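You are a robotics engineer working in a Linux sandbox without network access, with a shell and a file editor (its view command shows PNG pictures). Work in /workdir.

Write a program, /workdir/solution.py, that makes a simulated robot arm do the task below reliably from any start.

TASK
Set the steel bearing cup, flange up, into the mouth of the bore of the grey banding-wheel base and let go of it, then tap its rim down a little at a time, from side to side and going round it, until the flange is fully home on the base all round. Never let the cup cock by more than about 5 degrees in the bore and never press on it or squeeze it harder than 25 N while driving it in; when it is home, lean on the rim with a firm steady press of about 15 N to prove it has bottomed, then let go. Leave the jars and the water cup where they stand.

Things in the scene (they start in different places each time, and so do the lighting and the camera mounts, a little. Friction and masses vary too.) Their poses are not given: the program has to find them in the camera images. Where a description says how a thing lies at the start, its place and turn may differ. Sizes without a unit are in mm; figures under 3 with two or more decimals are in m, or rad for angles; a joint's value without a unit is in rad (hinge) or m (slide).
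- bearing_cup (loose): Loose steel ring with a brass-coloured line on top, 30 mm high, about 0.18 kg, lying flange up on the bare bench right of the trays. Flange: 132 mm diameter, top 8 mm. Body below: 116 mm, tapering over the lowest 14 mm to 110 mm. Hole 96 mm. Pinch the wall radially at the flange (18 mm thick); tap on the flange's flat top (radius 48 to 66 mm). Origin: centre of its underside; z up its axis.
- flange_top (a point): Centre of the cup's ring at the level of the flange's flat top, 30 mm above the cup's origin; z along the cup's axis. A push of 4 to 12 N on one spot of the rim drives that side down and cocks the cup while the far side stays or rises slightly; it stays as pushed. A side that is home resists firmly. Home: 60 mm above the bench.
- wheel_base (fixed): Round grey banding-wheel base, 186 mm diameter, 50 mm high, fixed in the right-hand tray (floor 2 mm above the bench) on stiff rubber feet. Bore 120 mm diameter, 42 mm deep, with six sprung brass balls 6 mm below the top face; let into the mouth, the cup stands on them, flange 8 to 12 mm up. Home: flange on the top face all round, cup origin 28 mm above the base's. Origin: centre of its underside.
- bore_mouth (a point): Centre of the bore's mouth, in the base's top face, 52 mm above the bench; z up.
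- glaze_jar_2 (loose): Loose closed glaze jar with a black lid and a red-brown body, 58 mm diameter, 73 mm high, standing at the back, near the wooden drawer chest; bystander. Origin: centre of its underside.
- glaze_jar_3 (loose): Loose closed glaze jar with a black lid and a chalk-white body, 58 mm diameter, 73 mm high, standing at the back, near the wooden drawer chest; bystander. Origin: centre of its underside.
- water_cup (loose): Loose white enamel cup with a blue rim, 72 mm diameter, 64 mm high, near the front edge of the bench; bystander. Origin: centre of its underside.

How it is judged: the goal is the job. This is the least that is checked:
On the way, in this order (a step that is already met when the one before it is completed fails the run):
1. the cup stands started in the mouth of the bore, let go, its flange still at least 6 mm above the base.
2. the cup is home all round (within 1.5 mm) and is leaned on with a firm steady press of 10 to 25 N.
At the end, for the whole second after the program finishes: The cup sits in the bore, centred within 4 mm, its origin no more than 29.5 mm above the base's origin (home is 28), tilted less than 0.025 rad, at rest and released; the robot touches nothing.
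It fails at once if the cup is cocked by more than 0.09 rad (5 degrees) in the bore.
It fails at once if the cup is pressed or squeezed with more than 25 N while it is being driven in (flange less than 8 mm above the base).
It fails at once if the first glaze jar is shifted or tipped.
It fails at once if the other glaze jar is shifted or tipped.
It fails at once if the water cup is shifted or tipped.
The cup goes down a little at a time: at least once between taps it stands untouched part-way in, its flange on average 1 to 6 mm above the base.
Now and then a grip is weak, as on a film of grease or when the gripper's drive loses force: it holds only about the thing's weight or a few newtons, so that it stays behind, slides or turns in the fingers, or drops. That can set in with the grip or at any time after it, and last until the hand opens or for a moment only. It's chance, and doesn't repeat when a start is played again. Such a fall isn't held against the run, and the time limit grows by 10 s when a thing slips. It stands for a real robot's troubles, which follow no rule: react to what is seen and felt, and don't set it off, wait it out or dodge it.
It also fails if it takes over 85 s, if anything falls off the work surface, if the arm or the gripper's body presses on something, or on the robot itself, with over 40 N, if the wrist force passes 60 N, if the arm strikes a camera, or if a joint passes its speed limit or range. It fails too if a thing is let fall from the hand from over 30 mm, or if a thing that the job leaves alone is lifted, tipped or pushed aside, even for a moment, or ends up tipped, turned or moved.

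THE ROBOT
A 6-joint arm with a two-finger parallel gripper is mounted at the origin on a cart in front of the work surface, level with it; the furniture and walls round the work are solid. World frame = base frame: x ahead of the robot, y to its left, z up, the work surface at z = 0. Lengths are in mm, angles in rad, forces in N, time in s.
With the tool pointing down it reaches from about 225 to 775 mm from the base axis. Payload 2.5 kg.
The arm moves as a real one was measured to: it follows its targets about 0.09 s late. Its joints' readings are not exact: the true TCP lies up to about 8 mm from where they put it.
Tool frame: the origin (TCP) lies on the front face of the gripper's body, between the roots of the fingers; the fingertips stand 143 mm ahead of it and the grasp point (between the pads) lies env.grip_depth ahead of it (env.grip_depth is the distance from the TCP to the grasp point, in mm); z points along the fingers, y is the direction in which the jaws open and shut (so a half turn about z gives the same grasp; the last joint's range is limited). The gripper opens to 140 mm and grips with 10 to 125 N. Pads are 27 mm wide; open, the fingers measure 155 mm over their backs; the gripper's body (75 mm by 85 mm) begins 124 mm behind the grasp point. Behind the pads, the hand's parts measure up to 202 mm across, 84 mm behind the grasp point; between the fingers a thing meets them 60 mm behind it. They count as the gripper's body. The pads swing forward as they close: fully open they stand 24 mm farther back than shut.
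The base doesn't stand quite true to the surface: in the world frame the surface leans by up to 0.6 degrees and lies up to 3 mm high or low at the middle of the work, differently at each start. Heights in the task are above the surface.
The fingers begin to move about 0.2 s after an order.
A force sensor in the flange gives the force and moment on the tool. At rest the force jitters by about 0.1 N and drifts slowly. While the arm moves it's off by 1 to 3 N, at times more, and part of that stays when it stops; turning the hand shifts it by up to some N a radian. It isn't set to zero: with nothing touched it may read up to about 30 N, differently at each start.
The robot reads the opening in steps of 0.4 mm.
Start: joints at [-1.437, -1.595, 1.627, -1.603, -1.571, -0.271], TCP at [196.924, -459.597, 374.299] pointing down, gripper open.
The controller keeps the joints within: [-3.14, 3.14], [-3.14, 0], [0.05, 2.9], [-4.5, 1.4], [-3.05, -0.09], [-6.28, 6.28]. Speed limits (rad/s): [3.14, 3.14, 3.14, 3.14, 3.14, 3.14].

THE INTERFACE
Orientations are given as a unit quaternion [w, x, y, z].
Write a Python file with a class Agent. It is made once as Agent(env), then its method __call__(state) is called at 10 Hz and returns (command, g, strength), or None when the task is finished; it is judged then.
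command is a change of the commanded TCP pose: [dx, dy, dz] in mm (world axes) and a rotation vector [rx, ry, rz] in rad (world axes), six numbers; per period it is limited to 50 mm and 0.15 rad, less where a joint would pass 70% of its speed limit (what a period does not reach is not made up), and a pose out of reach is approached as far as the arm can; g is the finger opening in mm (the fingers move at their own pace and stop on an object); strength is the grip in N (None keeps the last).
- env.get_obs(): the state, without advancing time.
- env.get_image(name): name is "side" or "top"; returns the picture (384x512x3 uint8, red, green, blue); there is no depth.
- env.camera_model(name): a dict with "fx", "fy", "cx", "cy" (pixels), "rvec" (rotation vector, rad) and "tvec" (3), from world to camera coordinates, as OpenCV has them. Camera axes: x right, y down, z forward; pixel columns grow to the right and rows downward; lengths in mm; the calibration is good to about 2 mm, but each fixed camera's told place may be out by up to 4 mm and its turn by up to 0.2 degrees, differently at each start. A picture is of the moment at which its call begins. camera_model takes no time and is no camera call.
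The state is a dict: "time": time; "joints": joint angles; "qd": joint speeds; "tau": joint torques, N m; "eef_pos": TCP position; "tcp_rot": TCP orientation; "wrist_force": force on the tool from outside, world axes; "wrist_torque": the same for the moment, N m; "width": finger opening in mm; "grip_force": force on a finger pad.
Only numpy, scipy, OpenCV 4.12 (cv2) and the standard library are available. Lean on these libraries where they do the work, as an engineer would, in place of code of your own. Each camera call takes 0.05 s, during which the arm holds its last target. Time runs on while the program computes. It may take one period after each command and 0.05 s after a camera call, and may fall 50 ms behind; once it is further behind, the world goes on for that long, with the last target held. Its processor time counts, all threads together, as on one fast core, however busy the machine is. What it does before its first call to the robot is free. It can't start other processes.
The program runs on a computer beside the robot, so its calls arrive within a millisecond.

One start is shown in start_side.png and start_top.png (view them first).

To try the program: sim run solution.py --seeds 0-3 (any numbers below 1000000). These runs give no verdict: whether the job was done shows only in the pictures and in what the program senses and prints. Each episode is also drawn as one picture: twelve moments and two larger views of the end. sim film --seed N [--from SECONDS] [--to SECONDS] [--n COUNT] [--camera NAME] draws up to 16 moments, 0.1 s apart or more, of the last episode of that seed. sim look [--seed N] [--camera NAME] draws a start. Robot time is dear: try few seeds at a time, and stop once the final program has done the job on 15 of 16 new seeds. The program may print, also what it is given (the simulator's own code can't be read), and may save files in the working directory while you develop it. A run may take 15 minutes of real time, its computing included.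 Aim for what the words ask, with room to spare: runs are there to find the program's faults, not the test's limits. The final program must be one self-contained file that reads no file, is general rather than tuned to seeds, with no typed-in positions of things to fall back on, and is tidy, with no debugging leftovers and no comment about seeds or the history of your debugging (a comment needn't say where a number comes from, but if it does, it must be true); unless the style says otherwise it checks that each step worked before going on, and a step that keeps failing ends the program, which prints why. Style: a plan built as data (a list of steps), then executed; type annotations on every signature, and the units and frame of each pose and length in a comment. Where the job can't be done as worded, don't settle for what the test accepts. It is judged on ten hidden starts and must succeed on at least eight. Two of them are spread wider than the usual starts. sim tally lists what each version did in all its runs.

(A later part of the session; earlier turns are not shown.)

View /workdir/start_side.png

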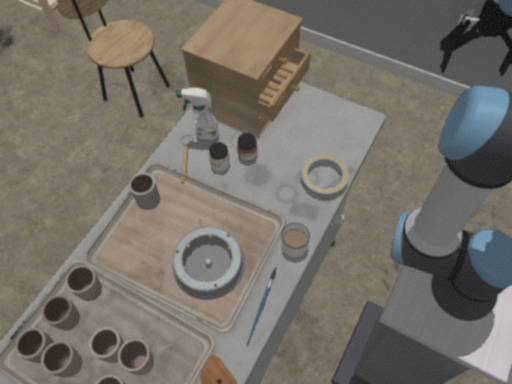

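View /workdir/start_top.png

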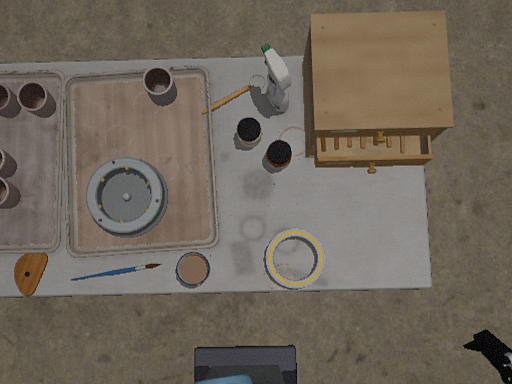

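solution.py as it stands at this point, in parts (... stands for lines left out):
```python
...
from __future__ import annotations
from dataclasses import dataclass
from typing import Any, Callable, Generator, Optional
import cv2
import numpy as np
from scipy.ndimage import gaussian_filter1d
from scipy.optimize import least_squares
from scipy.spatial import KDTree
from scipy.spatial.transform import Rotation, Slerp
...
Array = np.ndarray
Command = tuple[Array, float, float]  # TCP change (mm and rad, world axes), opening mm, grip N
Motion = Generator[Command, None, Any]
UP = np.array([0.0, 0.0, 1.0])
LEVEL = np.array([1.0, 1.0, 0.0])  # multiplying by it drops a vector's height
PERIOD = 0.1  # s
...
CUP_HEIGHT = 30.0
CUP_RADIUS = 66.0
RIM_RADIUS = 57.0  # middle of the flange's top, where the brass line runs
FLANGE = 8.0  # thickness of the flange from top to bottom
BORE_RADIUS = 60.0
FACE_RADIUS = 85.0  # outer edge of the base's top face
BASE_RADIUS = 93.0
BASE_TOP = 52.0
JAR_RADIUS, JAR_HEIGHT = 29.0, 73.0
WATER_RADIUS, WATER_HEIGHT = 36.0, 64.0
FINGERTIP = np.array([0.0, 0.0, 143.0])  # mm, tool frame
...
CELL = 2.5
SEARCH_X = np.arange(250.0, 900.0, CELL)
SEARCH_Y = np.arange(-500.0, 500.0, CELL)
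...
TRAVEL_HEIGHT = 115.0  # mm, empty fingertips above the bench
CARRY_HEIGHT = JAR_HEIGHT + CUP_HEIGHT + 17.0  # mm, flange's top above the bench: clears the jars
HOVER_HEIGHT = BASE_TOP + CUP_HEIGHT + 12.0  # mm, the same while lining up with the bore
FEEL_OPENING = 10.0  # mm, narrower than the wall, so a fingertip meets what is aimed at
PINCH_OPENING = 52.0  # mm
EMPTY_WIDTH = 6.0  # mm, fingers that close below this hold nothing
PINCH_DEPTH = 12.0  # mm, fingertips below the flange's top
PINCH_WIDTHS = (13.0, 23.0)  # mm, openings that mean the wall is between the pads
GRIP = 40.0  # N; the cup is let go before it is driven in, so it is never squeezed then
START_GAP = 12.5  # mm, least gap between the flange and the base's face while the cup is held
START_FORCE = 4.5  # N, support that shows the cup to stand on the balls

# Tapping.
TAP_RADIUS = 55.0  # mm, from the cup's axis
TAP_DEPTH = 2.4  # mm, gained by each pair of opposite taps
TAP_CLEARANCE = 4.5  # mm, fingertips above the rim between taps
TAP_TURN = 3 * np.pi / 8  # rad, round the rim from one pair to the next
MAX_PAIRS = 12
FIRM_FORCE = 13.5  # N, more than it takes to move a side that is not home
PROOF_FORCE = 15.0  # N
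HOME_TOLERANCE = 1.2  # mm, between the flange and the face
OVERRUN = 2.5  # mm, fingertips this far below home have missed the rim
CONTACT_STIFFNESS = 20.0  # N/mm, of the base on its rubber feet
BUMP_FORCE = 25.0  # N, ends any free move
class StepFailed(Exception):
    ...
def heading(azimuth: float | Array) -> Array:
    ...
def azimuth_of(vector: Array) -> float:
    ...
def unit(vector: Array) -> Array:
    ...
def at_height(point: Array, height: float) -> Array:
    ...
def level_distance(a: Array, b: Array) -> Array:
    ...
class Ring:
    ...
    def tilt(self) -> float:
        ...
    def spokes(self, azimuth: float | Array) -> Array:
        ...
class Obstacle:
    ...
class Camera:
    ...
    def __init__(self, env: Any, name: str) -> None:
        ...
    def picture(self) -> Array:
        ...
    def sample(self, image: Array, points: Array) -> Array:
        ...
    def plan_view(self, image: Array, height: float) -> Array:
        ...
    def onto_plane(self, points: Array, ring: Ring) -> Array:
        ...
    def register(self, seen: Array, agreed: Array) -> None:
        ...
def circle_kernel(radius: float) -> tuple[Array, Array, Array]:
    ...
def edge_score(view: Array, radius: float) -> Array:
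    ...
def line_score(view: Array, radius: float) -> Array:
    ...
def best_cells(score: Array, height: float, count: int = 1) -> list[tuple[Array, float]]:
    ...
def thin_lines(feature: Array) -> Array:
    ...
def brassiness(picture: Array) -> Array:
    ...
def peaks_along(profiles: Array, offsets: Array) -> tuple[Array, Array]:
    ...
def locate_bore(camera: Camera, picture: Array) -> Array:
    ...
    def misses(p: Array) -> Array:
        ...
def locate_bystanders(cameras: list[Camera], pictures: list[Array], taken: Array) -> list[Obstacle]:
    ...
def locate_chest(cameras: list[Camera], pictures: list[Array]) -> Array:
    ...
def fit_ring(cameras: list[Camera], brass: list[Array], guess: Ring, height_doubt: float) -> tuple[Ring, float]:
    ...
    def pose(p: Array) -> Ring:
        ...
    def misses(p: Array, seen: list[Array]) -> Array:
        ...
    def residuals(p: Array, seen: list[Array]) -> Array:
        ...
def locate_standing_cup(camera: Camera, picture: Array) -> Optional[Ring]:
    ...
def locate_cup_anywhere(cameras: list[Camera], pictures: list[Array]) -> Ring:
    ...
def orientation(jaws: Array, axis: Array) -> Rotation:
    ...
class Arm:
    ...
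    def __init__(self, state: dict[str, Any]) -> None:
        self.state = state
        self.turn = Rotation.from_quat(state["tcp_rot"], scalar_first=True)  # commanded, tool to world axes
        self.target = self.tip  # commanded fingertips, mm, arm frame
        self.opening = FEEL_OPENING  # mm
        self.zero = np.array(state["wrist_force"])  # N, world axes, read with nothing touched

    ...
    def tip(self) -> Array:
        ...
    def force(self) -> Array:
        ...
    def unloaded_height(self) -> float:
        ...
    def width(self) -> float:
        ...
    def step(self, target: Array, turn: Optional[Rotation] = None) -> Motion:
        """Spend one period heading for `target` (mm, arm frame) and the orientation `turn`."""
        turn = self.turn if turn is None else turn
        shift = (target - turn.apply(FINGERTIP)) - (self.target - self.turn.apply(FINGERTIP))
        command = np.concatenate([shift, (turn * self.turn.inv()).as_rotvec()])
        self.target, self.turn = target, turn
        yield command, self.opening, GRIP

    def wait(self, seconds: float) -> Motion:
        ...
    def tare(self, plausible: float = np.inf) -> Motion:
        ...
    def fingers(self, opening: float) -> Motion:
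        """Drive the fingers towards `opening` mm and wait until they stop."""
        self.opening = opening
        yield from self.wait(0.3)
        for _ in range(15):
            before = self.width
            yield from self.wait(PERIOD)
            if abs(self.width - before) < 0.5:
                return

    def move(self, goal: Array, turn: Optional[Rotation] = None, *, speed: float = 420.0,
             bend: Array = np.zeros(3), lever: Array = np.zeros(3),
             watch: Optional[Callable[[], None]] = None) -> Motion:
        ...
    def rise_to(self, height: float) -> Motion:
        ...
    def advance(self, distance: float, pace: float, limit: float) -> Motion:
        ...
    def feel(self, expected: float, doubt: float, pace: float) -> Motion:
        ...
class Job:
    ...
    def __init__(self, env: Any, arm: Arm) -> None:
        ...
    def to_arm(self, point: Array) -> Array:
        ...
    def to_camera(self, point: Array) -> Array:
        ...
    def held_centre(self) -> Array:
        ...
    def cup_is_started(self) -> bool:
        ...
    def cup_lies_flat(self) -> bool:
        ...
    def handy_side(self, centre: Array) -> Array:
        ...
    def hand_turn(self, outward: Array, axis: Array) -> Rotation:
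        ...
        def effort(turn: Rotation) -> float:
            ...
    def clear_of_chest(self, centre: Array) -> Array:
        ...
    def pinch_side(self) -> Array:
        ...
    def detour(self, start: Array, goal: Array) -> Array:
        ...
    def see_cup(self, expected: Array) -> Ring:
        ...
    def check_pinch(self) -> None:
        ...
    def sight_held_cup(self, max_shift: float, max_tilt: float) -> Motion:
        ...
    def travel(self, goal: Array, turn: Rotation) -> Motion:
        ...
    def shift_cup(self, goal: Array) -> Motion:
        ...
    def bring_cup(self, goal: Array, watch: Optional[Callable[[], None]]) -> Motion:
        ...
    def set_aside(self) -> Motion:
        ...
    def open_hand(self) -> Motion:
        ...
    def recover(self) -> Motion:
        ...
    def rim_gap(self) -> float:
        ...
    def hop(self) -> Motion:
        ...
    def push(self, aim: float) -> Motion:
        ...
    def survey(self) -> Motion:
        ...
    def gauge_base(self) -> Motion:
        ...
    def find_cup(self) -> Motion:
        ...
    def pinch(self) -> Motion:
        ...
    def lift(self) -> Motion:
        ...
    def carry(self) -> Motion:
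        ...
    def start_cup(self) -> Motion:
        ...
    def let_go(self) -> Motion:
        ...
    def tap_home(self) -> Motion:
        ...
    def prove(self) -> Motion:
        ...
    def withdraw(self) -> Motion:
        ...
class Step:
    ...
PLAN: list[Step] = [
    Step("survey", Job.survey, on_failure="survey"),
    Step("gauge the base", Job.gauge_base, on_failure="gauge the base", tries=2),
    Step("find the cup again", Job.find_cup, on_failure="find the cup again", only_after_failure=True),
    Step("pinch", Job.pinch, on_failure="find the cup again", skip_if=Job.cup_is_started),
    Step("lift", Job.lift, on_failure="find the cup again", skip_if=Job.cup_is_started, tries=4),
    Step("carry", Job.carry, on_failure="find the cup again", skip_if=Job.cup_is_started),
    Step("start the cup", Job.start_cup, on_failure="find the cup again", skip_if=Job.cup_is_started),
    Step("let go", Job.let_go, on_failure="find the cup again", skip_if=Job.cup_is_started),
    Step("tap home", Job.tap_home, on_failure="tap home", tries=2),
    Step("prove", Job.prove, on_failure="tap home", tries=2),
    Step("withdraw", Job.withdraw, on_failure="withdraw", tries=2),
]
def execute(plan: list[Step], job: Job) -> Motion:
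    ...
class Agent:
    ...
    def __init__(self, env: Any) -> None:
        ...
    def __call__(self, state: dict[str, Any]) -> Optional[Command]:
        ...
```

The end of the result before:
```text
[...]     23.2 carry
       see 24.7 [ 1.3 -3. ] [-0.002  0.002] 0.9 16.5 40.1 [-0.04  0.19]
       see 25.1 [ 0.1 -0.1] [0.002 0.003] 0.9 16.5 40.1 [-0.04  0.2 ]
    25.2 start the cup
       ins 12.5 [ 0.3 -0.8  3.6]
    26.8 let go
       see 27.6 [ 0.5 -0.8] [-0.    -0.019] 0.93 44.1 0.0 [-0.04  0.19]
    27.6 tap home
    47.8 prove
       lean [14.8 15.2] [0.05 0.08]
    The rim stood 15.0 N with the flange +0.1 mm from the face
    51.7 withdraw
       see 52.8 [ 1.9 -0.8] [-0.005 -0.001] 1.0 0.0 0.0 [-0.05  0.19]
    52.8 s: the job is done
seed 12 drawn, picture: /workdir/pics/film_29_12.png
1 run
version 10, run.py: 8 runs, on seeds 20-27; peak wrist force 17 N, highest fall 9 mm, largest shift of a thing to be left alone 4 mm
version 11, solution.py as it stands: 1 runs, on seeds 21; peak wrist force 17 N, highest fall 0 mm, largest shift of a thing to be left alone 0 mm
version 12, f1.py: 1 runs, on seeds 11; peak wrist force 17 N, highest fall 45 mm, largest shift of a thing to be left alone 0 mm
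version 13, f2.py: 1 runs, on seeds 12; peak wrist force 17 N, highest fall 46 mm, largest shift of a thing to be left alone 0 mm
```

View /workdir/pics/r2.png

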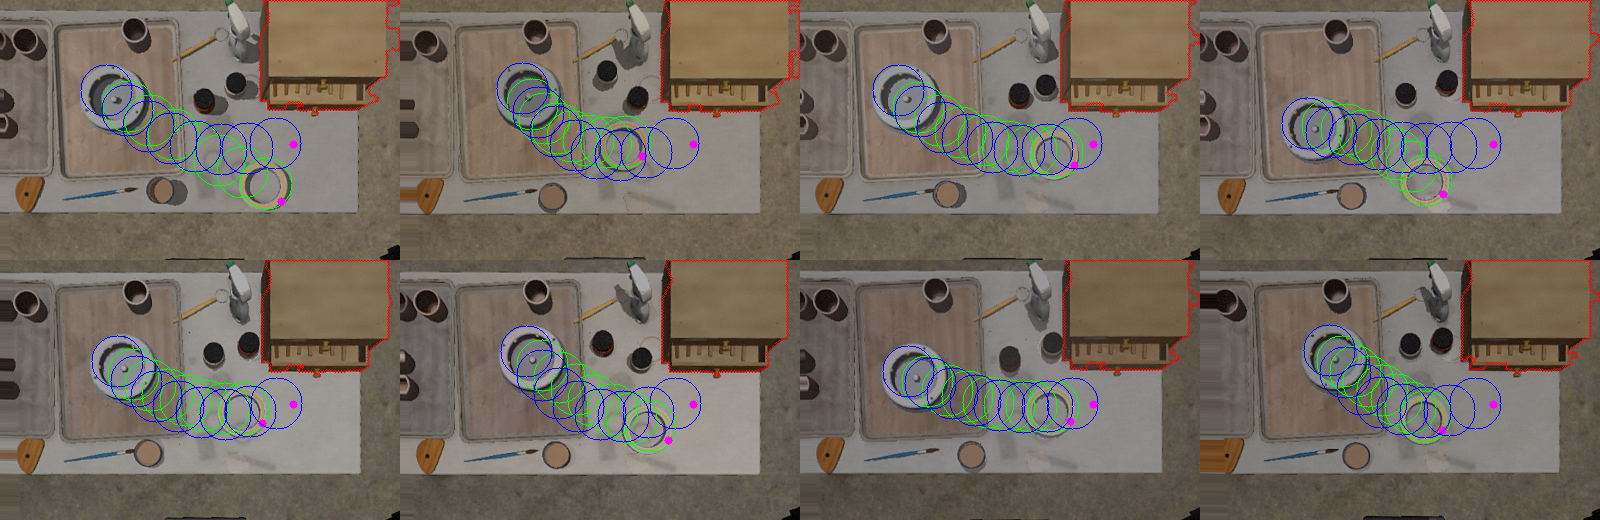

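```bash
cd /workdir; sim film --seed 27 --from 14.2 --to 16.4 --n 12 --camera side; python3 -c "
import cv2,glob
f=sorted(glob.glob('pics/part_*_27.png'))[-1];im=cv2.imread(f)
t=[im[r*225+50:r*225+160,c*300+120:c*300+230] for r in range(3) for c in range(4)]
import numpy as np
cv2.imwrite('pics/r.png',cv2.resize(np.vstack([np.hstack(t[i:i+4]) for i in(0,4,8)]),None,fx=3.5,fy=3.5,interpolation=cv2.INTER_CUBIC))"
```

View /workdir/pics/r.png

```text
picture: /workdir/pics/part_3_27.png
```

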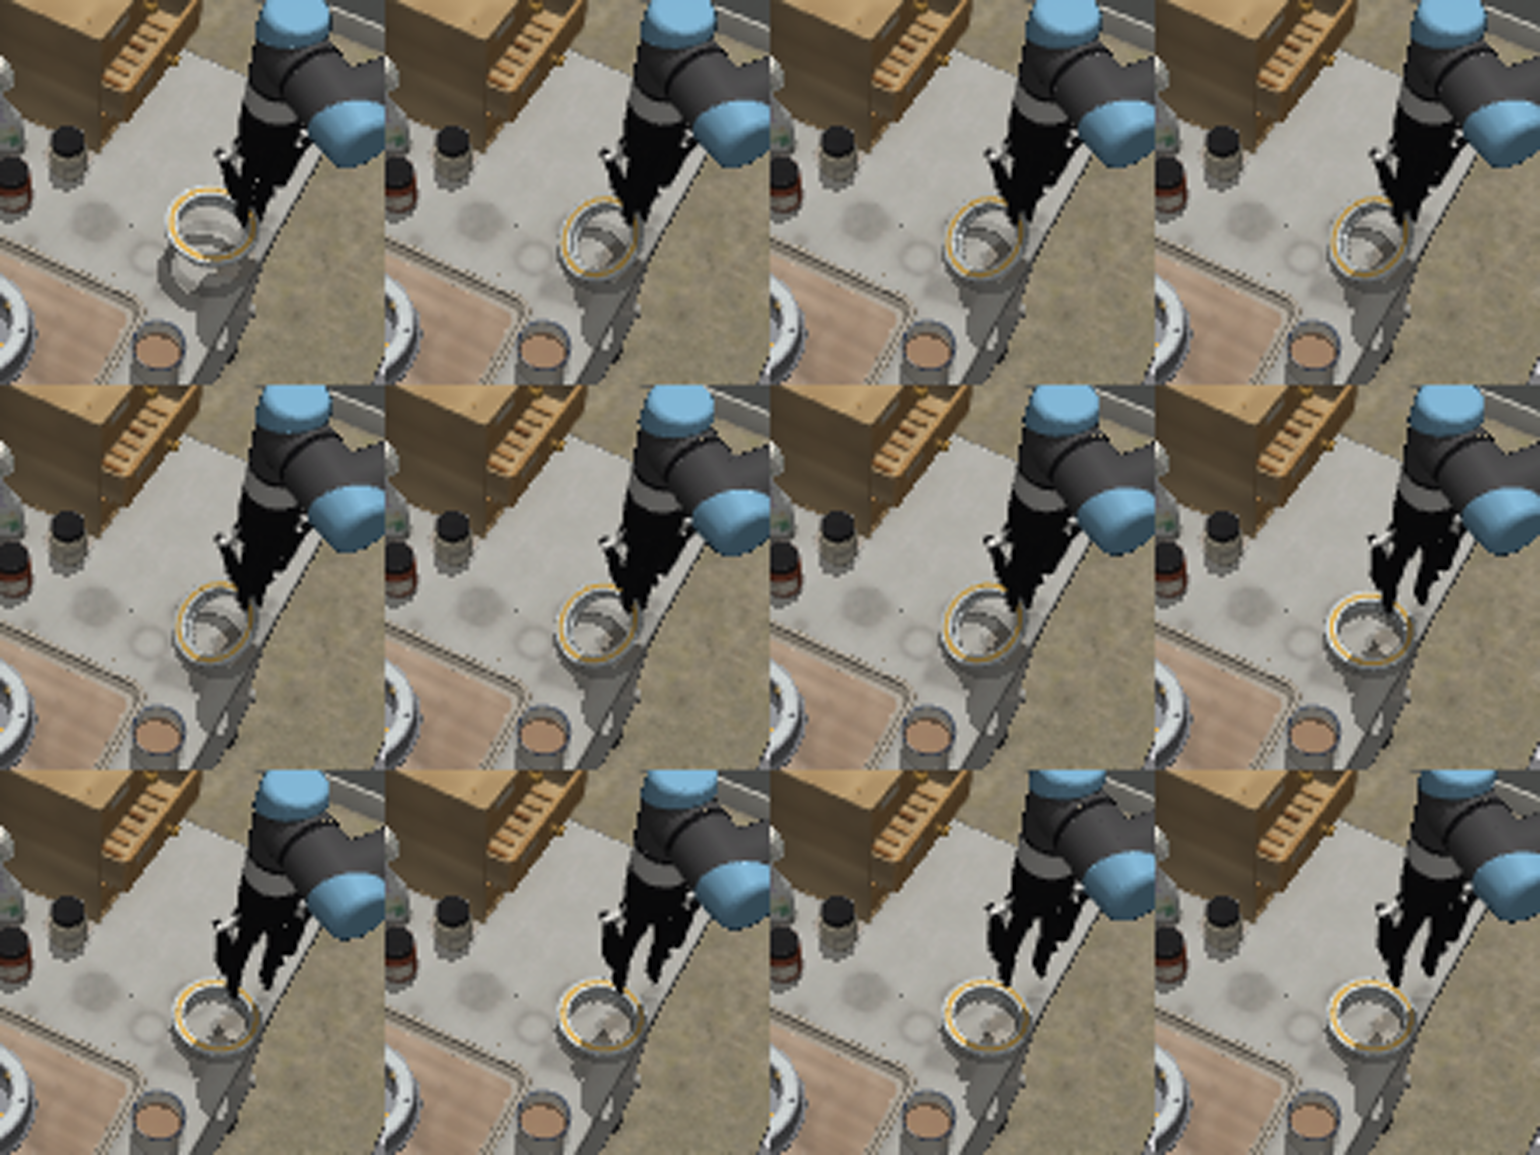

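```bash
cd /workdir; sed -n '420,900p' solution.py
```

```text
        """
        turn = self.turn if turn is None else turn
        start = self.target + self.turn.apply(lever)
        turns = Slerp([0, 1], Rotation.concatenate([self.turn, turn]))
        length = np.linalg.norm(goal - start) + np.linalg.norm(bend)  # mm
        angle = (turn * self.turn.inv()).magnitude()  # rad
        swing = np.linalg.norm(turn.apply(lever + FINGERTIP) - self.turn.apply(lever + FINGERTIP))  # mm, of the TCP
        ramp = int(np.clip(np.ceil(np.sqrt(length + 100 * angle) / 4), 1, 4))  # periods to reach top speed
        cruise = max(ramp, int(np.ceil(max((length + swing) / speed, angle / 1.3) / PERIOD)))
        pace = np.convolve(np.ones(cruise), np.ones(ramp))
        for share in np.cumsum(pace) / pace.sum():
            point = start + (goal - start) * share + 4 * share * (1 - share) * bend
            yield from self.step(point - turns(share).apply(lever), turns(share))
            if np.linalg.norm(self.force) > BUMP_FORCE and goal[2] < start[2] + 1.0:
                yield from self.step(self.tip)
                raise StepFailed("the hand bumped into something")
            if watch is not None:
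                watch()

    def rise_to(self, height: float) -> Motion:
        """Go straight up, if the fingertips are below `height` (mm, arm frame)."""
        if self.target[2] < height:
            yield from self.move(at_height(self.target, height))

    def advance(self, distance: float, pace: float, limit: float) -> Motion:
        """Go `distance` mm along the fingers at `pace` mm a period; True if `limit` N ends it."""
        ahead = self.turn.apply(UP)
        count = int(np.ceil(distance / pace))
        for _ in range(count):
            yield from self.step(self.target + ahead * distance / count)
            if -self.force @ ahead > limit:
                return True
        return False

    def feel(self, expected: float, doubt: float, pace: float) -> Motion:
        """Touch a surface within `doubt` mm of the height `expected`; returns its height (mm, arm frame)."""
        yield from self.move(at_height(self.target, expected + doubt))
        yield from self.tare()
        if not (yield from self.advance(2 * doubt, pace, 3.5)):
            raise StepFailed("the fingertips felt nothing where a surface should be")
        height = self.unloaded_height
        yield from self.step(at_height(self.target, height + 2.0))
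        return height


# ---------------------------------------------------------------------------- the job


class Job:
    """What is known of the scene, and the steps of the work."""

    def __init__(self, env: Any, arm: Arm) -> None:
        self.arm = arm
        self.top, self.side = Camera(env, "top"), Camera(env, "side")
        self.cameras = [self.top, self.side]
        self.parking = arm.target  # mm, arm frame: the start, where the arm hides nothing
        self.bystanders: list[Obstacle] = []
        self.chest = KDTree(np.zeros((1, 2)))  # x and y of its outline, mm, camera frame
        self.bore = np.zeros(3)  # centre of the mouth, mm, camera frame
        self.cup = Ring(np.zeros(3), UP)  # where the cup was last seen out of the hand
        self.clear_spot = np.zeros(3)  # the flange's top about where the cup first stood, mm, camera frame
        self.offset = np.zeros(3)  # arm frame minus camera frame, mm; its height holds at the bore
        self.lean = np.zeros(3)  # rise of the bench per mm along x and y (z unused), arm frame
        self.lever = np.zeros(3)  # fingertips to the centre of the held flange's top, mm, tool axes
        self.sag = Rotation.identity()  # how the held cup has turned in the fingers, tool axes
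        self.pinch_width = 0.0  # mm, opening when the cup was taken; 0 with an empty hand
        self.gap = START_GAP  # mm, from the flange down to the base's face, as last known
        self.tap_azimuth = 0.0  # rad, round the rim

    # ---- geometry and checks

    def to_arm(self, point: Array) -> Array:
        """`point` (mm) from the camera frame into the arm frame."""
        return point + self.offset + self.lean @ (point - self.bore) * UP

    def to_camera(self, point: Array) -> Array:
        """`point` (mm) from the arm frame into the camera frame."""
        return point - self.offset - self.lean @ (point - self.offset - self.bore) * UP

    @property
    def held_centre(self) -> Array:
        """Where the centre of the held flange's top is sent, mm, camera frame."""
        return self.to_camera(self.arm.target + self.arm.turn.apply(self.lever))

    def cup_is_started(self) -> bool:
        """Whether the cup was last seen standing in the bore."""
        return bool(level_distance(self.cup.centre, self.bore) < 6.0 and self.cup.tilt < 0.1
                    and self.cup.centre[2] < BASE_TOP + CUP_HEIGHT - 4.0)

    def cup_lies_flat(self) -> bool:
        """Whether the cup was last seen flat on the bench or on the tray's floor."""
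        return bool(self.cup.tilt < 0.05 and self.cup.centre[2] < CUP_HEIGHT + 7.0
                    and level_distance(self.cup.centre, self.bore) > BASE_RADIUS + RIM_RADIUS - 10.0)

    def handy_side(self, centre: Array) -> Array:
        """Side of a cup at `centre` (mm, camera frame) that is near the arm and hides little of it."""
        return unit(unit((centre - self.side.place) * LEVEL) - unit(centre * LEVEL))

    def hand_turn(self, outward: Array, axis: Array) -> Rotation:
        """The easier orientation with the fingers against `axis` and the jaws along +-`outward`."""
        joints = self.arm.state["joints"]

        def effort(turn: Rotation) -> float:
            change = (turn * self.arm.turn.inv()).as_rotvec()
            wound_up = abs(joints[5] - joints[0] - change[2])  # rad, last joint with the arm straight ahead
            return float(np.linalg.norm(change) + 3.0 * max(0.0, wound_up - 2.4))

        return min(orientation(outward, axis), orientation(-outward, axis), key=effort)

    def clear_of_chest(self, centre: Array) -> Array:
        """The place nearest to `centre` (both mm, camera frame) where the cup can pass the drawer."""
        distance, nearest = self.chest.query(centre[:2])
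        away = heading(azimuth_of(centre[:2] - self.chest.data[nearest]))
        return centre + away * np.clip(CUP_RADIUS + 20.0 - distance, 0.0, 35.0)

    def pinch_side(self) -> Array:
        """The spoke of the cup (world axes) to pinch: the handy or high one, with room for a finger."""
        cup, obstacles = self.cup, list(self.bystanders)
        if self.cup_lies_flat():
            obstacles.append(Obstacle(self.bore, BASE_RADIUS))
        wanted = unit(-cup.axis * LEVEL) if cup.tilt > 0.1 else self.handy_side(cup.centre)
        spokes = cup.spokes(np.linspace(0, 2 * np.pi, 36, endpoint=False))
        finger = cup.centre + spokes * (RIM_RADIUS + PINCH_OPENING / 2 + 8.0)  # mm, camera frame
        cramped = sum(np.maximum(0.0, 50.0 + o.radius - level_distance(finger, o.centre)) for o in obstacles)
        cramped = cramped + np.maximum(0.0, 70.0 - self.chest.query(finger[:, :2])[0])
        return spokes[np.argmax(spokes @ wanted - cramped / 10)]

    def detour(self, start: Array, goal: Array) -> Array:
        """Bend (mm, world axes) for the cup's way between two points (mm, camera frame).

        It keeps off the chest and, in case the cup drops, away from the bystanders.
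        """
        across = heading(azimuth_of(goal - start) + np.pi / 2)
        share = np.linspace(0, 1, 30)[:, None]
        sizes = np.linspace(-0.25, 0.25, 21) * level_distance(start, goal)  # mm
        paths = start + (goal - start) * share + sizes[:, None, None] * 4 * share * (1 - share) * across
        cramped = 30.0 * np.maximum(0.0, 30.0 + CUP_RADIUS - self.chest.query(paths[..., :2])[0]) ** 2
        for o in self.bystanders:
            cramped += np.maximum(0.0, 50.0 + CUP_RADIUS + o.radius - level_distance(paths, o.centre)) ** 2
        return across * sizes[np.argmin(cramped.mean(axis=1) + 0.005 * sizes ** 2)]

    def see_cup(self, expected: Array) -> Ring:
        """The cup near `expected` (mm, camera frame, height known), as the side camera sees it."""
        ring, share = fit_ring([self.side], [brassiness(self.side.picture())], Ring(expected, UP), 0.2)
        if share < 0.45:
            raise StepFailed("the cup is not where it should be")
        return ring

    def check_pinch(self) -> None:
        if abs(self.arm.width - self.pinch_width) > 3.0:
            raise StepFailed("the cup slipped in the fingers")

    def sight_held_cup(self, max_shift: float, max_tilt: float) -> Motion:
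        """See how the cup hangs, and update the offset and the sag; returns its tilt (rad).

        It must be within `max_shift` mm of its place and `max_tilt` rad of level.
        """
        yield from self.arm.wait(0.2)
        ring = self.see_cup(self.held_centre)
        self.check_pinch()
        if ring.tilt > max_tilt or level_distance(ring.centre, self.held_centre) > max_shift:
            raise StepFailed("the cup has shifted in the fingers")
        sag = Rotation.from_rotvec(self.arm.turn.inv().apply(np.cross(UP, ring.axis)))
        self.sag, self.lever = sag * self.sag, sag.apply(self.lever)
        self.offset = self.offset + (self.held_centre - ring.centre) * LEVEL
        return ring.tilt

    # ---- handling

    def travel(self, goal: Array, turn: Rotation) -> Motion:
        """Take the empty hand over everything to above `goal` (mm, arm frame)."""
        yield from self.arm.rise_to(TRAVEL_HEIGHT)
        yield from self.arm.move(at_height(goal, max(goal[2], TRAVEL_HEIGHT)), turn)

    def shift_cup(self, goal: Array) -> Motion:
        """Move the held flange's centre straight to `goal` (mm, camera frame) without turning it."""
        yield from self.arm.move(self.to_arm(goal), speed=250.0, lever=self.lever, watch=self.check_pinch)

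    def bring_cup(self, goal: Array, watch: Optional[Callable[[], None]]) -> Motion:
        """Carry the cup to `goal` (mm, camera frame), ending level with the hand on its handy side."""
        turn = orientation(self.handy_side(goal) * -np.sign(self.lever[1]), UP) * self.sag.inv()
        yield from self.arm.move(self.to_arm(goal), turn, speed=320.0, lever=self.lever,
                                 bend=self.detour(self.held_centre, goal), watch=watch)

    def set_aside(self) -> Motion:
        """Stand the held cup on the clear spot; a cup that droops is levelled by the bench."""
        arm = self.arm
        if level_distance(self.held_centre, self.clear_spot) > 25.0:
            height = max(self.held_centre[2], CARRY_HEIGHT + 20.0)  # mm, camera frame
            yield from arm.rise_to(arm.target[2] + height - self.held_centre[2])
            yield from self.bring_cup(at_height(self.clear_spot, height), None)
        yield from arm.tare(plausible=3.0)
        for gap, pace in ((17.0, 5.0), (-3.0, 1.2)):  # mm above the bench, mm a period
            distance = self.held_centre[2] - CUP_HEIGHT - gap
            if distance > 0.0 and (yield from arm.advance(distance, pace, 9.0)):
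                break
        yield from arm.step(arm.tip)

    def open_hand(self) -> Motion:
        self.pinch_width = 0.0
        yield from self.arm.fingers(PINCH_OPENING - 8.0)

    def recover(self) -> Motion:
        """Put the cup down safely, if it is still held, and lift the hand clear."""
        arm = self.arm
        yield from arm.wait(0.4)
        if self.pinch_width and arm.width > EMPTY_WIDTH:
            yield from self.set_aside()
        if arm.opening == 0.0 and arm.width > EMPTY_WIDTH:
            yield from self.open_hand()
        self.pinch_width = 0.0
        yield from arm.rise_to(TRAVEL_HEIGHT)

    # ---- tapping

    def rim_gap(self) -> float:
        """Gap (mm) between the base's face and the flange under the fingertips."""
        return float(self.to_camera(at_height(self.arm.tip, self.arm.unloaded_height))[2] - BASE_TOP - FLANGE)

    def hop(self) -> Motion:
        """Go over to just above the rim at the tap azimuth."""
        height = BASE_TOP + FLANGE + self.gap + TAP_CLEARANCE  # mm, camera frame
        spot = at_height(self.bore + TAP_RADIUS * heading(self.tap_azimuth), height)
        yield from self.arm.rise_to(self.to_arm(at_height(self.to_camera(self.arm.target), height))[2])
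        yield from self.arm.move(self.to_arm(spot), self.hand_turn(self.handy_side(self.bore), UP), bend=6.0 * UP)
        yield from self.arm.tare(plausible=2.5)

    def push(self, aim: float) -> Motion:
        """Push the rim down to a gap of `aim` mm, or until it is firm; returns whether it was."""
        arm = self.arm
        for _ in range(40):
            load, gap = arm.force[2], self.rim_gap()
            # Slower as the load grows, and slower again where the flange may bottom.
            pace = (0.07 if gap > 3.0 else 0.045) * (FIRM_FORCE + 4.0 - load)  # mm a period
            if load > FIRM_FORCE or gap < aim + pace:
                break
            yield from arm.step(arm.target - min(pace, 1.3) * UP)
        yield from arm.wait(PERIOD)
        return bool(arm.force[2] > FIRM_FORCE - 1.0)

    # ---- the steps

    def survey(self) -> Motion:
        """Find the bore, the cup and the bystanders, and make the two cameras agree on them."""
        yield from self.arm.wait(PERIOD)
        pictures = [camera.picture() for camera in self.cameras]
        landmarks = []
        for camera, picture in zip(self.cameras, pictures):
            cup = locate_standing_cup(camera, picture)
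            if cup is None:
                raise StepFailed(f"the {camera.name} camera does not show the cup")
            landmarks.append([locate_bore(camera, picture), at_height(cup.centre, CUP_HEIGHT)])
        seen = np.array(landmarks)  # mm, camera frame
        if np.max(level_distance(seen[0], seen[1])) > 25.0:
            raise StepFailed("the cameras disagree on where the base and the cup are")
        agreed = seen.mean(axis=0)
        for camera, own in zip(self.cameras, seen):
            camera.register(own, agreed)
        self.bore, self.cup = agreed[0], Ring(agreed[1], UP)
        self.bystanders = locate_bystanders(self.cameras, pictures, agreed)
        self.chest = KDTree(locate_chest(self.cameras, pictures)[:, :2])
        self.clear_spot = self.clear_of_chest(self.cup.centre)

    def gauge_base(self) -> Motion:
        """Feel the base's top face at three places, for its height and its lean."""
        arm, side = self.arm, self.handy_side(self.bore)
        spokes = heading(azimuth_of(side) + np.array([1, 2, 3]) * 2 * np.pi / 3) * (BORE_RADIUS + FACE_RADIUS) / 2
        yield from self.travel(self.bore + spokes[0], self.hand_turn(side, UP))
        heights = [(yield from arm.feel(BASE_TOP, 17.0, 1.0))]  # mm, arm frame
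        for spoke in spokes[1:]:
            yield from arm.rise_to(heights[0] + 5.0)
            yield from arm.move(at_height(self.bore + spoke, heights[0] + 5.0), bend=6.0 * UP)
            heights.append((yield from arm.feel(heights[0], 5.0, 1.0)))
        plane = np.linalg.solve(spokes + UP, heights)  # slopes along x and y, and height at the centre
        self.lean, self.offset = plane * LEVEL, (plane[2] - BASE_TOP) * UP
        if np.linalg.norm(self.lean) > 0.03:
            raise StepFailed("the three touches do not lie on a level face")

    def find_cup(self) -> Motion:
        """Look for the cup afresh; unless it plainly lies flat, clear the view for both cameras."""
        yield from self.arm.wait(PERIOD)
        ring = locate_standing_cup(self.side, self.side.picture())
        if ring is not None:
            self.cup = ring
            if self.cup_lies_flat():
                return
        yield from self.travel(self.parking, self.hand_turn(self.handy_side(self.bore), UP))
        yield from self.arm.wait(PERIOD)
        self.cup = locate_cup_anywhere(self.cameras, [camera.picture() for camera in self.cameras])
        self.gap = START_GAP + 2.0

    def pinch(self) -> Motion:
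        """Straddle the cup's wall, square to its flange, and close on it."""
        arm, flat = self.arm, self.cup_lies_flat()
        if flat:
            self.cup = Ring(at_height(self.cup.centre, CUP_HEIGHT), UP)
        axis, outward = self.cup.axis, self.pinch_side()
        rim = self.to_arm(self.cup.centre + RIM_RADIUS * outward)  # mm, arm frame
        arm.opening = FEEL_OPENING if flat else PINCH_OPENING
        yield from self.travel(rim + 40.0 * axis, self.hand_turn(outward, axis))
        if flat:
            rim[2] = yield from arm.feel(rim[2], 7.0, 0.7)
            yield from arm.fingers(PINCH_OPENING)
        else:
            yield from arm.move(rim + 15.0 * axis)
            yield from arm.tare()
        yield from arm.move(rim - 3.0 * axis)
        if (yield from arm.advance(PINCH_DEPTH - 3.0, 1.3, 6.0)):
            self.bystanders.append(Obstacle(self.to_camera(rim + outward * PINCH_OPENING / 2), 0.0))
            raise StepFailed("a finger landed on something beside the wall")
        yield from arm.fingers(0.0)
        if not PINCH_WIDTHS[0] < arm.width < PINCH_WIDTHS[1]:
            raise StepFailed(f"the fingers closed to {arm.width:.0f} mm, which is not the wall")
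        self.pinch_width, self.sag = arm.width, Rotation.identity()
        self.lever = arm.turn.inv().apply(PINCH_DEPTH * axis - RIM_RADIUS * outward)

    def lift(self) -> Motion:
        """Lift the cup, level it and see that it has come along."""
        centre = self.clear_of_chest(self.held_centre)
        yield from self.shift_cup(at_height(centre, max(CARRY_HEIGHT, centre[2] + 30.0)))
        yield from self.bring_cup(at_height(centre, CARRY_HEIGHT), self.check_pinch)
        yield from self.sight_held_cup(18.0, 0.09)

    def carry(self) -> Motion:
        """Bring the cup over the bore and line it up by sight."""
        goal = at_height(self.bore, HOVER_HEIGHT)
        yield from self.bring_cup(at_height(goal, CARRY_HEIGHT), self.check_pinch)
        yield from self.shift_cup(goal)
        for max_shift in (12.0, 4.0, 4.0):  # mm
            tilt = yield from self.sight_held_cup(max_shift, 0.05)
            error = level_distance(goal, self.held_centre)
            yield from self.bring_cup(goal, self.check_pinch)
            if error < 1.5 and tilt < 0.02:
                return
        raise StepFailed("the cup does not line up with the bore")

    def start_cup(self) -> Motion:
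        """Lower the cup into the mouth, yielding sideways, until it stands on the balls."""
        arm = self.arm
        body = CUP_HEIGHT - FLANGE  # mm, the flange's gap when the underside is level with the face
        gap = body + 3.5  # mm
        yield from arm.tare()
        yield from self.shift_cup(at_height(self.bore, BASE_TOP + FLANGE + gap))
        while gap > START_GAP and arm.force[2] < START_FORCE and arm.width > EMPTY_WIDTH:
            sideways = arm.force * LEVEL
            size = np.linalg.norm(sideways) + 1e-6
            give = sideways / size * min(0.6, 0.15 * max(0.0, size - 1.0))  # mm
            yield from arm.step(arm.target + give - UP)
            gap -= 1.0
        if gap > body - 4.0 and arm.width > EMPTY_WIDTH:
            raise StepFailed("the cup caught on the edge of the mouth")
        self.gap = min(gap, body - 6.0)

    def let_go(self) -> Motion:
        """Open the hand, lift it off and see that the cup stands in the mouth."""
        yield from self.open_hand()
        yield from self.arm.rise_to(self.to_arm(self.bore)[2] + CUP_HEIGHT + 5.0)
        self.cup = self.see_cup(self.bore + (FLANGE + START_GAP) * UP)
        if not self.cup_is_started():
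            raise StepFailed("the cup does not stand in the mouth of the bore")

    def tap_home(self) -> Motion:
        """Tap opposite sides down in turn, going round the rim, until four in a row are home."""
        arm = self.arm
        arm.opening = 0.0
        if level_distance(arm.target, self.bore) > BASE_RADIUS:
            yield from self.travel(self.to_arm(self.bore), self.hand_turn(self.handy_side(self.bore), UP))
        yield from arm.wait(0.3)
        yield from arm.tare()
        self.tap_azimuth = azimuth_of(-self.cup.axis)  # the high side goes first
        sides_home = 0
        for _ in range(MAX_PAIRS):
            aim = self.gap - TAP_DEPTH if self.gap > TAP_DEPTH + 0.8 else -OVERRUN - 1.0
            reached = []
            for turn in (np.pi, TAP_TURN):
                yield from self.hop()
                firm = yield from self.push(aim)
                reached.append(self.rim_gap())
                if reached[-1] < -OVERRUN:
                    raise StepFailed("the fingertips missed the rim")
                sides_home = sides_home + 1 if firm and reached[-1] < HOME_TOLERANCE else 0
                self.tap_azimuth += turn
            self.gap = max(0.0, float(np.mean(reached)))
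            if sides_home >= 4:
                return
        raise StepFailed(f"the flange stays {self.gap:.1f} mm above the base")

    def prove(self) -> Motion:
        """Lean steadily on the rim at a fresh place and check that it does not give."""
        arm = self.arm
        yield from self.hop()
        yield from self.push(-OVERRUN - 1.0)
        gaps, loads = [], []
        for _ in range(22):
            yield from arm.step(arm.target - np.clip(0.03 * (PROOF_FORCE - arm.force[2]), -0.3, 0.1) * UP)
            gaps.append(self.rim_gap())
            loads.append(arm.force[2])
        steady = np.max(np.abs(np.array(loads[-15:]) - PROOF_FORCE)) < 3.0
        if not steady or np.ptp(gaps) > 0.5 or not -OVERRUN < gaps[-1] < HOME_TOLERANCE:
            raise StepFailed("the rim gave way under the press")
        print(f"The rim stood {np.mean(loads):.1f} N with the flange {gaps[-1]:+.1f} mm from the face")

    def withdraw(self) -> Motion:
        """Lift the hand away and see that the cup stays seated."""
        aside = self.bore + BASE_RADIUS * self.handy_side(self.bore)  # mm, camera frame
        yield from self.travel(self.to_arm(aside), self.arm.turn)
        yield from self.arm.wait(0.2)
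        self.cup = self.see_cup(self.bore + FLANGE * UP)
        if not self.cup_is_started():
            raise StepFailed("the cup is not seen seated in the bore")


@dataclass(frozen=True)
class Step:
    """One entry of the plan."""

    name: str
    run: Callable[[Job], Motion]
    on_failure: str  # name of the step to go on with, once the hand is clear
    skip_if: Optional[Callable[[Job], bool]] = None
    only_after_failure: bool = False
    tries: int = 3


PLAN: list[Step] = [
    Step("survey", Job.survey, on_failure="survey"),
    Step("gauge the base", Job.gauge_base, on_failure="gauge the base", tries=2),
    Step("find the cup again", Job.find_cup, on_failure="find the cup again", only_after_failure=True),
    Step("pinch", Job.pinch, on_failure="find the cup again", skip_if=Job.cup_is_started),
    Step("lift", Job.lift, on_failure="find the cup again", skip_if=Job.cup_is_started, tries=4),
    Step("carry", Job.carry, on_failure="find the cup again", skip_if=Job.cup_is_started),
    Step("start the cup", Job.start_cup, on_failure="find the cup again", skip_if=Job.cup_is_started),
    Step("let go", Job.let_go, on_failure="find the cup again", skip_if=Job.cup_is_started),
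    Step("tap home", Job.tap_home, on_failure="tap home", tries=2),
    Step("prove", Job.prove, on_failure="tap home", tries=2),
    Step("withdraw", Job.withdraw, on_failure="withdraw", tries=2),
]


def execute(plan: list[Step], job: Job) -> Motion:
    """Run the steps in order, going back after a failure until a step has used up its tries."""
    names = [step.name for step in plan]
    failures = dict.fromkeys(names, 0)
    index, resumed = 0, False
    while index < len(plan):
        step = plan[index]
        skip = (step.only_after_failure and not resumed) or (step.skip_if is not None and step.skip_if(job))
        try:
            if not skip:
                yield from step.run(job)
            index, resumed = index + 1, False
        except StepFailed as reason:
            failures[step.name] += 1
            print(f"{job.arm.state['time']:.1f} s: '{step.name}' failed: {reason}")
            try:
                yield from job.recover()
            except StepFailed as trouble:
                print(f"Stopped: could not get clear: {trouble}")
                return
            if failures[step.name] >= step.tries:
                print(f"Stopped: '{step.name}' failed {step.tries} times")
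                return
            index, resumed = names.index(step.on_failure), True
    print(f"{job.arm.state['time']:.1f} s: the job is done")


class Agent:
    """Feeds the plan's commands to the robot, one each period."""

    def __init__(self, env: Any) -> None:
        self.arm = Arm(env.get_obs())
        self.commands = execute(PLAN, Job(env, self.arm))

    def __call__(self, state: dict[str, Any]) -> Optional[Command]:
        self.arm.state = state
        return next(self.commands, None)
```

```bash
cd /workdir; python3 - <<'E'
s=open('dev.py').read()
def R(a,b):
    global s
    assert s.count(a)==1,a
    s=s.replace(a,b)
R("GRIP = 40.0  # N; the cup is let go before it is driven in, so it is never squeezed then\n","LIGHT_GRIP = 20.0  # N, to take the cup\nCARRY_GRIP = 40.0  # N, once it is in the air; it is let go before it is driven in\n")
R("self.opening, GRIP","self.opening, self.grip")
R("        self.opening = FEEL_OPENING  # mm\n","        self.opening = FEEL_OPENING  # mm\n        self.grip = LIGHT_GRIP  # N\n")
R('''        self.opening = opening
''','''        self.opening, self.grip = opening, LIGHT_GRIP
''')
R('"""Drive the fingers towards','"""Drive the fingers lightly towards')
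R('''centre[2] + 30.0)))
''','''centre[2] + 30.0)))
        self.arm.grip = CARRY_GRIP
        yield from self.arm.wait(0.2)
''')
R('''        yield from self.sight_held_cup(18.0, 0.09)
''','''        yield from self.sight_held_cup(18.0, 0.09)
        self.pinch_width = self.arm.width
''')
R("Lift the cup, level it and see","Lift the cup, tighten the grip, level the cup and see")
R('''        self.pinch_width = 0.0
        yield from arm.rise_to(TRAVEL_HEIGHT)''','''        self.pinch_width, arm.grip = 0.0, LIGHT_GRIP
        yield from arm.rise_to(TRAVEL_HEIGHT)''')
R('on_failure="gauge the base", tries=2)','on_failure="gauge the base")')
R('''a cup that droops is levelled by the bench."""''','''the descent ends early if it meets the bench."""''')
R("        start = self.target + self.turn.apply(lever)\n","        start = self.target + self.turn.apply(lever)  # mm, arm frame\n")
R("        spot = at_height(self.bore + TAP_RADIUS * heading(self.tap_azimuth), height)\n","        spot = at_height(self.bore + TAP_RADIUS * heading(self.tap_azimuth), height)  # mm, camera frame\n")
R("        centre = self.clear_of_chest(self.held_centre)\n","        centre = self.clear_of_chest(self.held_centre)  # mm, camera frame\n")
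R("        goal = at_height(self.bore, HOVER_HEIGHT)\n","        goal = at_height(self.bore, HOVER_HEIGHT)  # mm, camera frame\n")
R("            error = level_distance(goal, self.held_centre)\n","            error = level_distance(goal, self.held_centre)  # mm\n")
R("else -OVERRUN - 1.0\n            reached = []\n","else -OVERRUN - 1.0  # mm\n            reached = []  # gaps, mm\n")
R("        gaps, loads = [], []\n","        gaps, loads = [], []  # mm, N\n")
R("        spokes = heading(azimuth_of(side) + np.array([1, 2, 3]) * 2 * np.pi / 3) * (BORE_RADIUS + FACE_RADIUS) / 2\n","        radius = (BORE_RADIUS + FACE_RADIUS) / 2  # mm\n        spokes = radius * heading(azimuth_of(side) + np.array([1, 2, 3]) * 2 * np.pi / 3)  # mm, world axes\n")
R('''returns its height (mm, arm frame)."""
        yield from self.move(at_height(self.target, expected''','''returns its height (mm, arm frame).

        The fingertips come down by `pace` mm a period.
        """
        yield from self.move(at_height(self.target, expected''')
open('dev.py','w').write(s)
E
grep -v '#D2' dev.py | grep -v "print('   tap" > run.py; sim run run.py --seeds 28-30 | grep -v drawn
```

```text
seed 28: ran (46.0 s, 0.55 s of it while the program computed)
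  peaks (forces smoothed over 0.04 s; joint_speed as a share of its limit): {'wrist_N': 17.06, 'joint_speed': 0.35}
  printed:
    0.0 survey
       [[616.0, 187.0, 52.0], [540.0, -118.0, 30.0]] [[410.0, 117.5], [722.5, -7.5], [712.5, -85.0], [810.0, 452.5], [842.5, 167.5]]
    0.1 gauge the base
       face [ 1.06000e-02 -8.00000e-04  6.05268e+01]
    8.2 pinch
       rim err -0.8
    13.6 lift
       see 14.7 [-4.8  5.7] [0.004 0.004] 0.9 16.2 46.3 [-0.57  0.11]
    14.7 carry
       see 16.6 [-0.9 -2.9] [0.002 0.01 ] 0.89 16.2 46.3 [-0.02  0.24]
       see 16.9 [ 0.3 -0.2] [-0.001 -0.005] 0.89 16.2 46.3 [-0.02  0.24]
    17.1 start the cup
       ins 12.5 [ 1.9 -1.3  1.4]
    18.7 let go
       see 19.5 [ 0.7 -0.7] [ 0.005 -0.009] 0.9 44.1 0.0 [-0.01  0.24]
    19.5 tap home
    39.8 prove
       lean [14.8 15.4] [-0.06 -0.03]
    The rim stood 15.0 N with the flange -0.0 mm from the face
    43.6 withdraw
       see 44.6 [ 1.7 -0.9] [-0.004 -0.004] 1.0 0.0 0.0 [-0.07  0.19]
    44.6 s: the job is done
seed 29: ran (56.6 s, 0.25 s of it while the program computed)
  peaks (forces smoothed over 0.04 s; joint_speed as a share of its limit): {'wrist_N': 21.92, 'joint_speed': 0.35}
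  printed:
    0.0 survey
       [[574.0, 248.0, 52.0], [517.0, -209.0, 30.0]] [[415.0, 110.0], [735.0, -25.0], [687.5, -130.0], [805.0, 450.0], [835.0, 167.5]]
    0.1 gauge the base
       face [ 6.10000e-03 -8.00000e-03  5.48896e+01]
    8.6 pinch
       rim err 1.1
    13.8 lift
       see 14.9 [-7.1 11.1] [ 0.125 -0.018] 0.92 16.2 43.4 [-0.73  0.08]
    14.9 s: 'lift' failed: the cup has shifted in the fingers
    19.7 find the cup again
       quick Ring(centre=array([ 511.97976712, -203.37656496,   29.99897125]), axis=array([ 0.00252016, -0.00168088,  0.99999541]))
    19.8 pinch
       rim err 1.1
    23.8 lift
       see 24.9 [-6.1  7.4] [0.01  0.004] 0.92 16.2 45.1 [-0.73  0.08]
    24.9 carry
       see 27.3 [-2.3 -6.8] [-0.001 -0.002] 0.86 16.2 45.1 [0.08 0.29]
       see 27.6 [-0.  -0.1] [-0.002  0.003] 0.86 16.2 45.1 [0.1 0.3]
    27.8 start the cup
       ins 12.5 [ 0.9 -0.3  0.5]
    29.4 let go
       see 30.2 [ 0.5 -0.4] [-0.006  0.001] 0.88 44.1 0.0 [0.09 0.3 ]
    30.2 tap home
    50.1 prove
       lean [14.8 15.3] [-0.1  -0.08]
    The rim stood 15.0 N with the flange -0.1 mm from the face
    54.1 withdraw
       see 55.2 [ 1.5 -0.5] [0.007 0.005] 1.0 0.0 0.0 [0.04 0.25]
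    55.2 s: the job is done
seed 30: ran (45.72 s, 0.27 s of it while the program computed)
  peaks (forces smoothed over 0.04 s; joint_speed as a share of its limit): {'wrist_N': 16.18, 'joint_speed': 0.35}
  printed:
    0.0 survey
       [[605.0, 186.0, 52.0], [482.0, -107.0, 30.0]] [[412.5, 125.0], [702.5, -37.5], [692.5, -127.5], [805.0, 445.0], [837.5, 162.5]]
    0.1 gauge the base
       face [ 1.24000e-02 -3.20000e-03  5.51431e+01]
    8.6 pinch
       rim err 0.7
    13.7 lift
       see 14.8 [-5.5  2.6] [0.    0.007] 0.89 16.2 43.6 [-0.61  0.08]
    14.8 carry
       see 16.7 [-1.3 -4.3] [0.003 0.01 ] 0.88 16.2 43.6 [-0.01  0.22]
       see 17.1 [ 0.2 -0.3] [-0.002 -0.005] 0.88 16.2 43.6 [-0.01  0.22]
    17.2 start the cup
       ins 12.5 [ 0.9 -1.   0.9]
    18.8 let go
       see 19.6 [ 0.6 -0.4] [0.007 0.   ] 0.9 44.1 0.0 [-0.01  0.23]
    19.6 tap home
    39.8 prove
       lean [14.6 15.2] [0.1  0.13]
    The rim stood 14.9 N with the flange +0.1 mm from the face
    43.6 withdraw
       see 44.4 [ 1.5 -0.8] [-0.003  0.009] 1.0 0.0 0.0 [-0.06  0.17]
    44.4 s: the job is done
3 run
```

```bash
cd /workdir; python3 - <<'E'
s=open('dev.py').read()
def R(a,b):
    global s
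    assert s.count(a)==1,a
    s=s.replace(a,b)
R('''        yield from arm.fingers(0.0)
''','''        yield from arm.fingers(0.0)
        if flat:  # closing slides the cup into line with the jaws; a second time settles it
            yield from arm.fingers(arm.width + 12.0)
            yield from arm.fingers(0.0)
''')
R('''PINCH_DEPTH * axis - RIM_RADIUS * outward)
''','''PINCH_DEPTH * axis - RIM_RADIUS * outward)
        if flat:
            pinched = self.see_cup(at_height(self.cup.centre, self.held_centre[2]))
            self.offset = self.offset + (self.held_centre - pinched.centre) * LEVEL
''')
R("sight_held_cup(18.0, 0.09)","sight_held_cup(12.0, 0.09)")
open('dev.py','w').write(s)
E
grep -v '#D2' dev.py | grep -v "print('   tap" > run.py; (sim run run.py --seeds 29 >o1 & sim run run.py --seeds 22 >o2; wait; cat o1 o2) | grep -v drawn
```

```text
seed 29: ran (58.38 s, 0.33 s of it while the program computed)
  peaks (forces smoothed over 0.04 s; joint_speed as a share of its limit): {'wrist_N': 20.71, 'joint_speed': 0.34}
  printed:
    0.0 survey
       [[574.0, 248.0, 52.0], [517.0, -209.0, 30.0]] [[415.0, 110.0], [735.0, -25.0], [687.5, -130.0], [805.0, 450.0], [835.0, 167.5]]
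    0.1 gauge the base
       face [ 6.10000e-03 -8.00000e-03  5.48937e+01]
    8.6 pinch
       rim err 1.1
       see 14.7 [-4.9  4.9] [ 0.001 -0.   ] 0.88 18.5 17.8 [-0.73  0.14]
    14.7 lift
       see 15.9 [-2.1  5.8] [ 0.114 -0.02 ] 0.92 16.2 43.4 [-0.73  0.08]
    15.9 s: 'lift' failed: the cup has shifted in the fingers
    20.6 find the cup again
       quick Ring(centre=array([ 511.91502159, -203.3736866 ,   29.99885926]), axis=array([0.00405862, 0.00245545, 0.99998875]))
    20.7 pinch
       rim err 1.2
       see 25.3 [-0.9  1.5] [ 0.004 -0.001] 0.88 18.1 20.3 [-0.73  0.14]
    25.3 lift
       see 26.4 [0.  0.8] [0.012 0.006] 0.92 16.2 43.1 [-0.73  0.08]
    26.4 carry
       see 28.9 [-2.2 -6.8] [-0.005  0.005] 0.88 16.2 43.1 [0.08 0.29]
       see 29.2 [ 0.1 -0.2] [ 0.002 -0.006] 0.86 16.2 43.1 [0.09 0.3 ]
    29.4 start the cup
       ins 12.5 [ 0.2 -1.2  1.4]
    31.0 let go
       see 31.8 [ 0.4 -0.3] [-0.008 -0.001] 0.88 44.1 0.0 [0.09 0.3 ]
    31.8 tap home
    51.9 prove
       lean [14.3 15.2] [-0.02  0.  ]
    The rim stood 14.9 N with the flange -0.0 mm from the face
    55.8 withdraw
       see 57.0 [ 1.4 -0.5] [0.011 0.006] 1.0 0.0 0.0 [0.04 0.25]
    57.0 s: the job is done
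1 run
seed 22: ran (47.73 s, 0.23 s of it while the program computed)
  peaks (forces smoothed over 0.04 s; joint_speed as a share of its limit): {'wrist_N': 15.91, 'joint_speed': 0.41}
  printed:
    0.0 survey
       [[665.0, 228.0, 52.0], [496.0, -145.0, 30.0]] [[410.0, 95.0], [677.5, -40.0], [685.0, -127.5], [807.5, 445.0], [835.0, 162.5]]
    0.1 gauge the base
       face [ 1.8000e-03 -9.0000e-04  5.4791e+01]
    8.7 pinch
       rim err 1.0
       see 14.7 [-6.9  2. ] [0.007 0.003] 0.89 18.1 19.5 [-0.66  0.04]
    14.7 lift
       see 15.9 [-0.   1.5] [0.045 0.005] 0.89 16.2 42.5 [-0.66  0.09]
    15.9 carry
       see 18.2 [ 0.2 -6. ] [-0.004 -0.002] 0.88 16.2 42.5 [0.04 0.21]
       see 18.6 [0.1 0.2] [ 0.003 -0.001] 0.88 16.2 42.5 [0.05 0.22]
    18.7 start the cup
       ins 12.5 [ 1.  -0.6  1.9]
    20.3 let go
       see 21.1 [ 0.9 -0.8] [ 0.006 -0.006] 0.89 44.1 0.0 [0.05 0.22]
    21.1 tap home
    41.5 prove
       lean [14.5 15.2] [0.07 0.1 ]
    The rim stood 15.0 N with the flange +0.1 mm from the face
    45.4 withdraw
       see 46.4 [ 1.9 -0.7] [ 0.011 -0.   ] 1.0 0.0 0.0 [0.01 0.18]
    46.4 s: the job is done
1 run
```

```bash
cd /workdir; python3 - <<'E'
s=open('dev.py').read()
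a='''        if flat:  # closing slides the cup into line with the jaws; a second time settles it
            yield from arm.fingers(arm.width + 12.0)
            yield from arm.fingers(0.0)
'''
assert a in s
s=s.replace(a,'').replace('''        if flat:
            pinched =''','''        if flat:  # closing slides the cup into line with the jaws, which shows the offset
            pinched =''')
open('dev.py','w').write(s)
E
grep -v '#D' dev.py > solution.py; grep -n "print\|seed" solution.py; sim run solution.py --seeds 100-107 | grep -v "drawn\|printed"
```

```text
832:        print(f"The rim stood {np.mean(loads):.1f} N with the flange {gaps[-1]:+.1f} mm from the face")
885:            print(f"{job.arm.state['time']:.1f} s: '{step.name}' failed: {reason}")
889:                print(f"Stopped: could not get clear: {trouble}")
892:                print(f"Stopped: '{step.name}' failed {step.tries} times")
895:    print(f"{job.arm.state['time']:.1f} s: the job is done")
seed 100: ran (46.78 s, 0.48 s of it while the program computed)
  peaks (forces smoothed over 0.04 s; joint_speed as a share of its limit): {'wrist_N': 16.64, 'joint_speed': 0.37}
    The rim stood 14.9 N with the flange +0.1 mm from the face
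    45.4 s: the job is done
seed 101: ran (46.23 s, 0.53 s of it while the program computed)
  peaks (forces smoothed over 0.04 s; joint_speed as a share of its limit): {'wrist_N': 16.41, 'joint_speed': 0.37}
    The rim stood 15.0 N with the flange +0.1 mm from the face
    44.9 s: the job is done
seed 102: ran (46.98 s, 0.58 s of it while the program computed)
  peaks (forces smoothed over 0.04 s; joint_speed as a share of its limit): {'wrist_N': 16.63, 'joint_speed': 0.4}
    The rim stood 15.1 N with the flange +0.0 mm from the face
    45.6 s: the job is done
seed 103: ran (47.08 s, 0.38 s of it while the program computed)
  peaks (forces smoothed over 0.04 s; joint_speed as a share of its limit): {'wrist_N': 16.62, 'joint_speed': 0.38}
    The rim stood 15.1 N with the flange +0.1 mm from the face
    45.7 s: the job is done
seed 104: ran (65.98 s, 0.28 s of it while the program computed)
  peaks (forces smoothed over 0.04 s; joint_speed as a share of its limit): {'wrist_N': 16.59, 'joint_speed': 0.4}
    14.6 s: 'lift' failed: the cup has shifted in the fingers
    24.5 s: 'lift' failed: the cup has shifted in the fingers
    The rim stood 15.1 N with the flange +0.0 mm from the face
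    64.6 s: the job is done
seed 105: ran (51.3 s, 0.2 s of it while the program computed)
  peaks (forces smoothed over 0.04 s; joint_speed as a share of its limit): {'wrist_N': 16.71, 'joint_speed': 0.35}
    13.8 s: 'lift' failed: the cup slipped in the fingers
    The rim stood 14.9 N with the flange +0.1 mm from the face
    50.0 s: the job is done
seed 106: ran (46.68 s, 0.18 s of it while the program computed)
  peaks (forces smoothed over 0.04 s; joint_speed as a share of its limit): {'wrist_N': 16.57, 'joint_speed': 0.42}
    The rim stood 15.0 N with the flange -0.0 mm from the face
    45.3 s: the job is done
seed 107: ran (51.88 s, 0.28 s of it while the program computed)
  peaks (forces smoothed over 0.04 s; joint_speed as a share of its limit): {'wrist_N': 16.2, 'joint_speed': 0.37}
    14.2 s: 'lift' failed: the cup slipped in the fingers
    The rim stood 15.1 N with the flange +0.0 mm from the face
    50.5 s: the job is done
8 run
```

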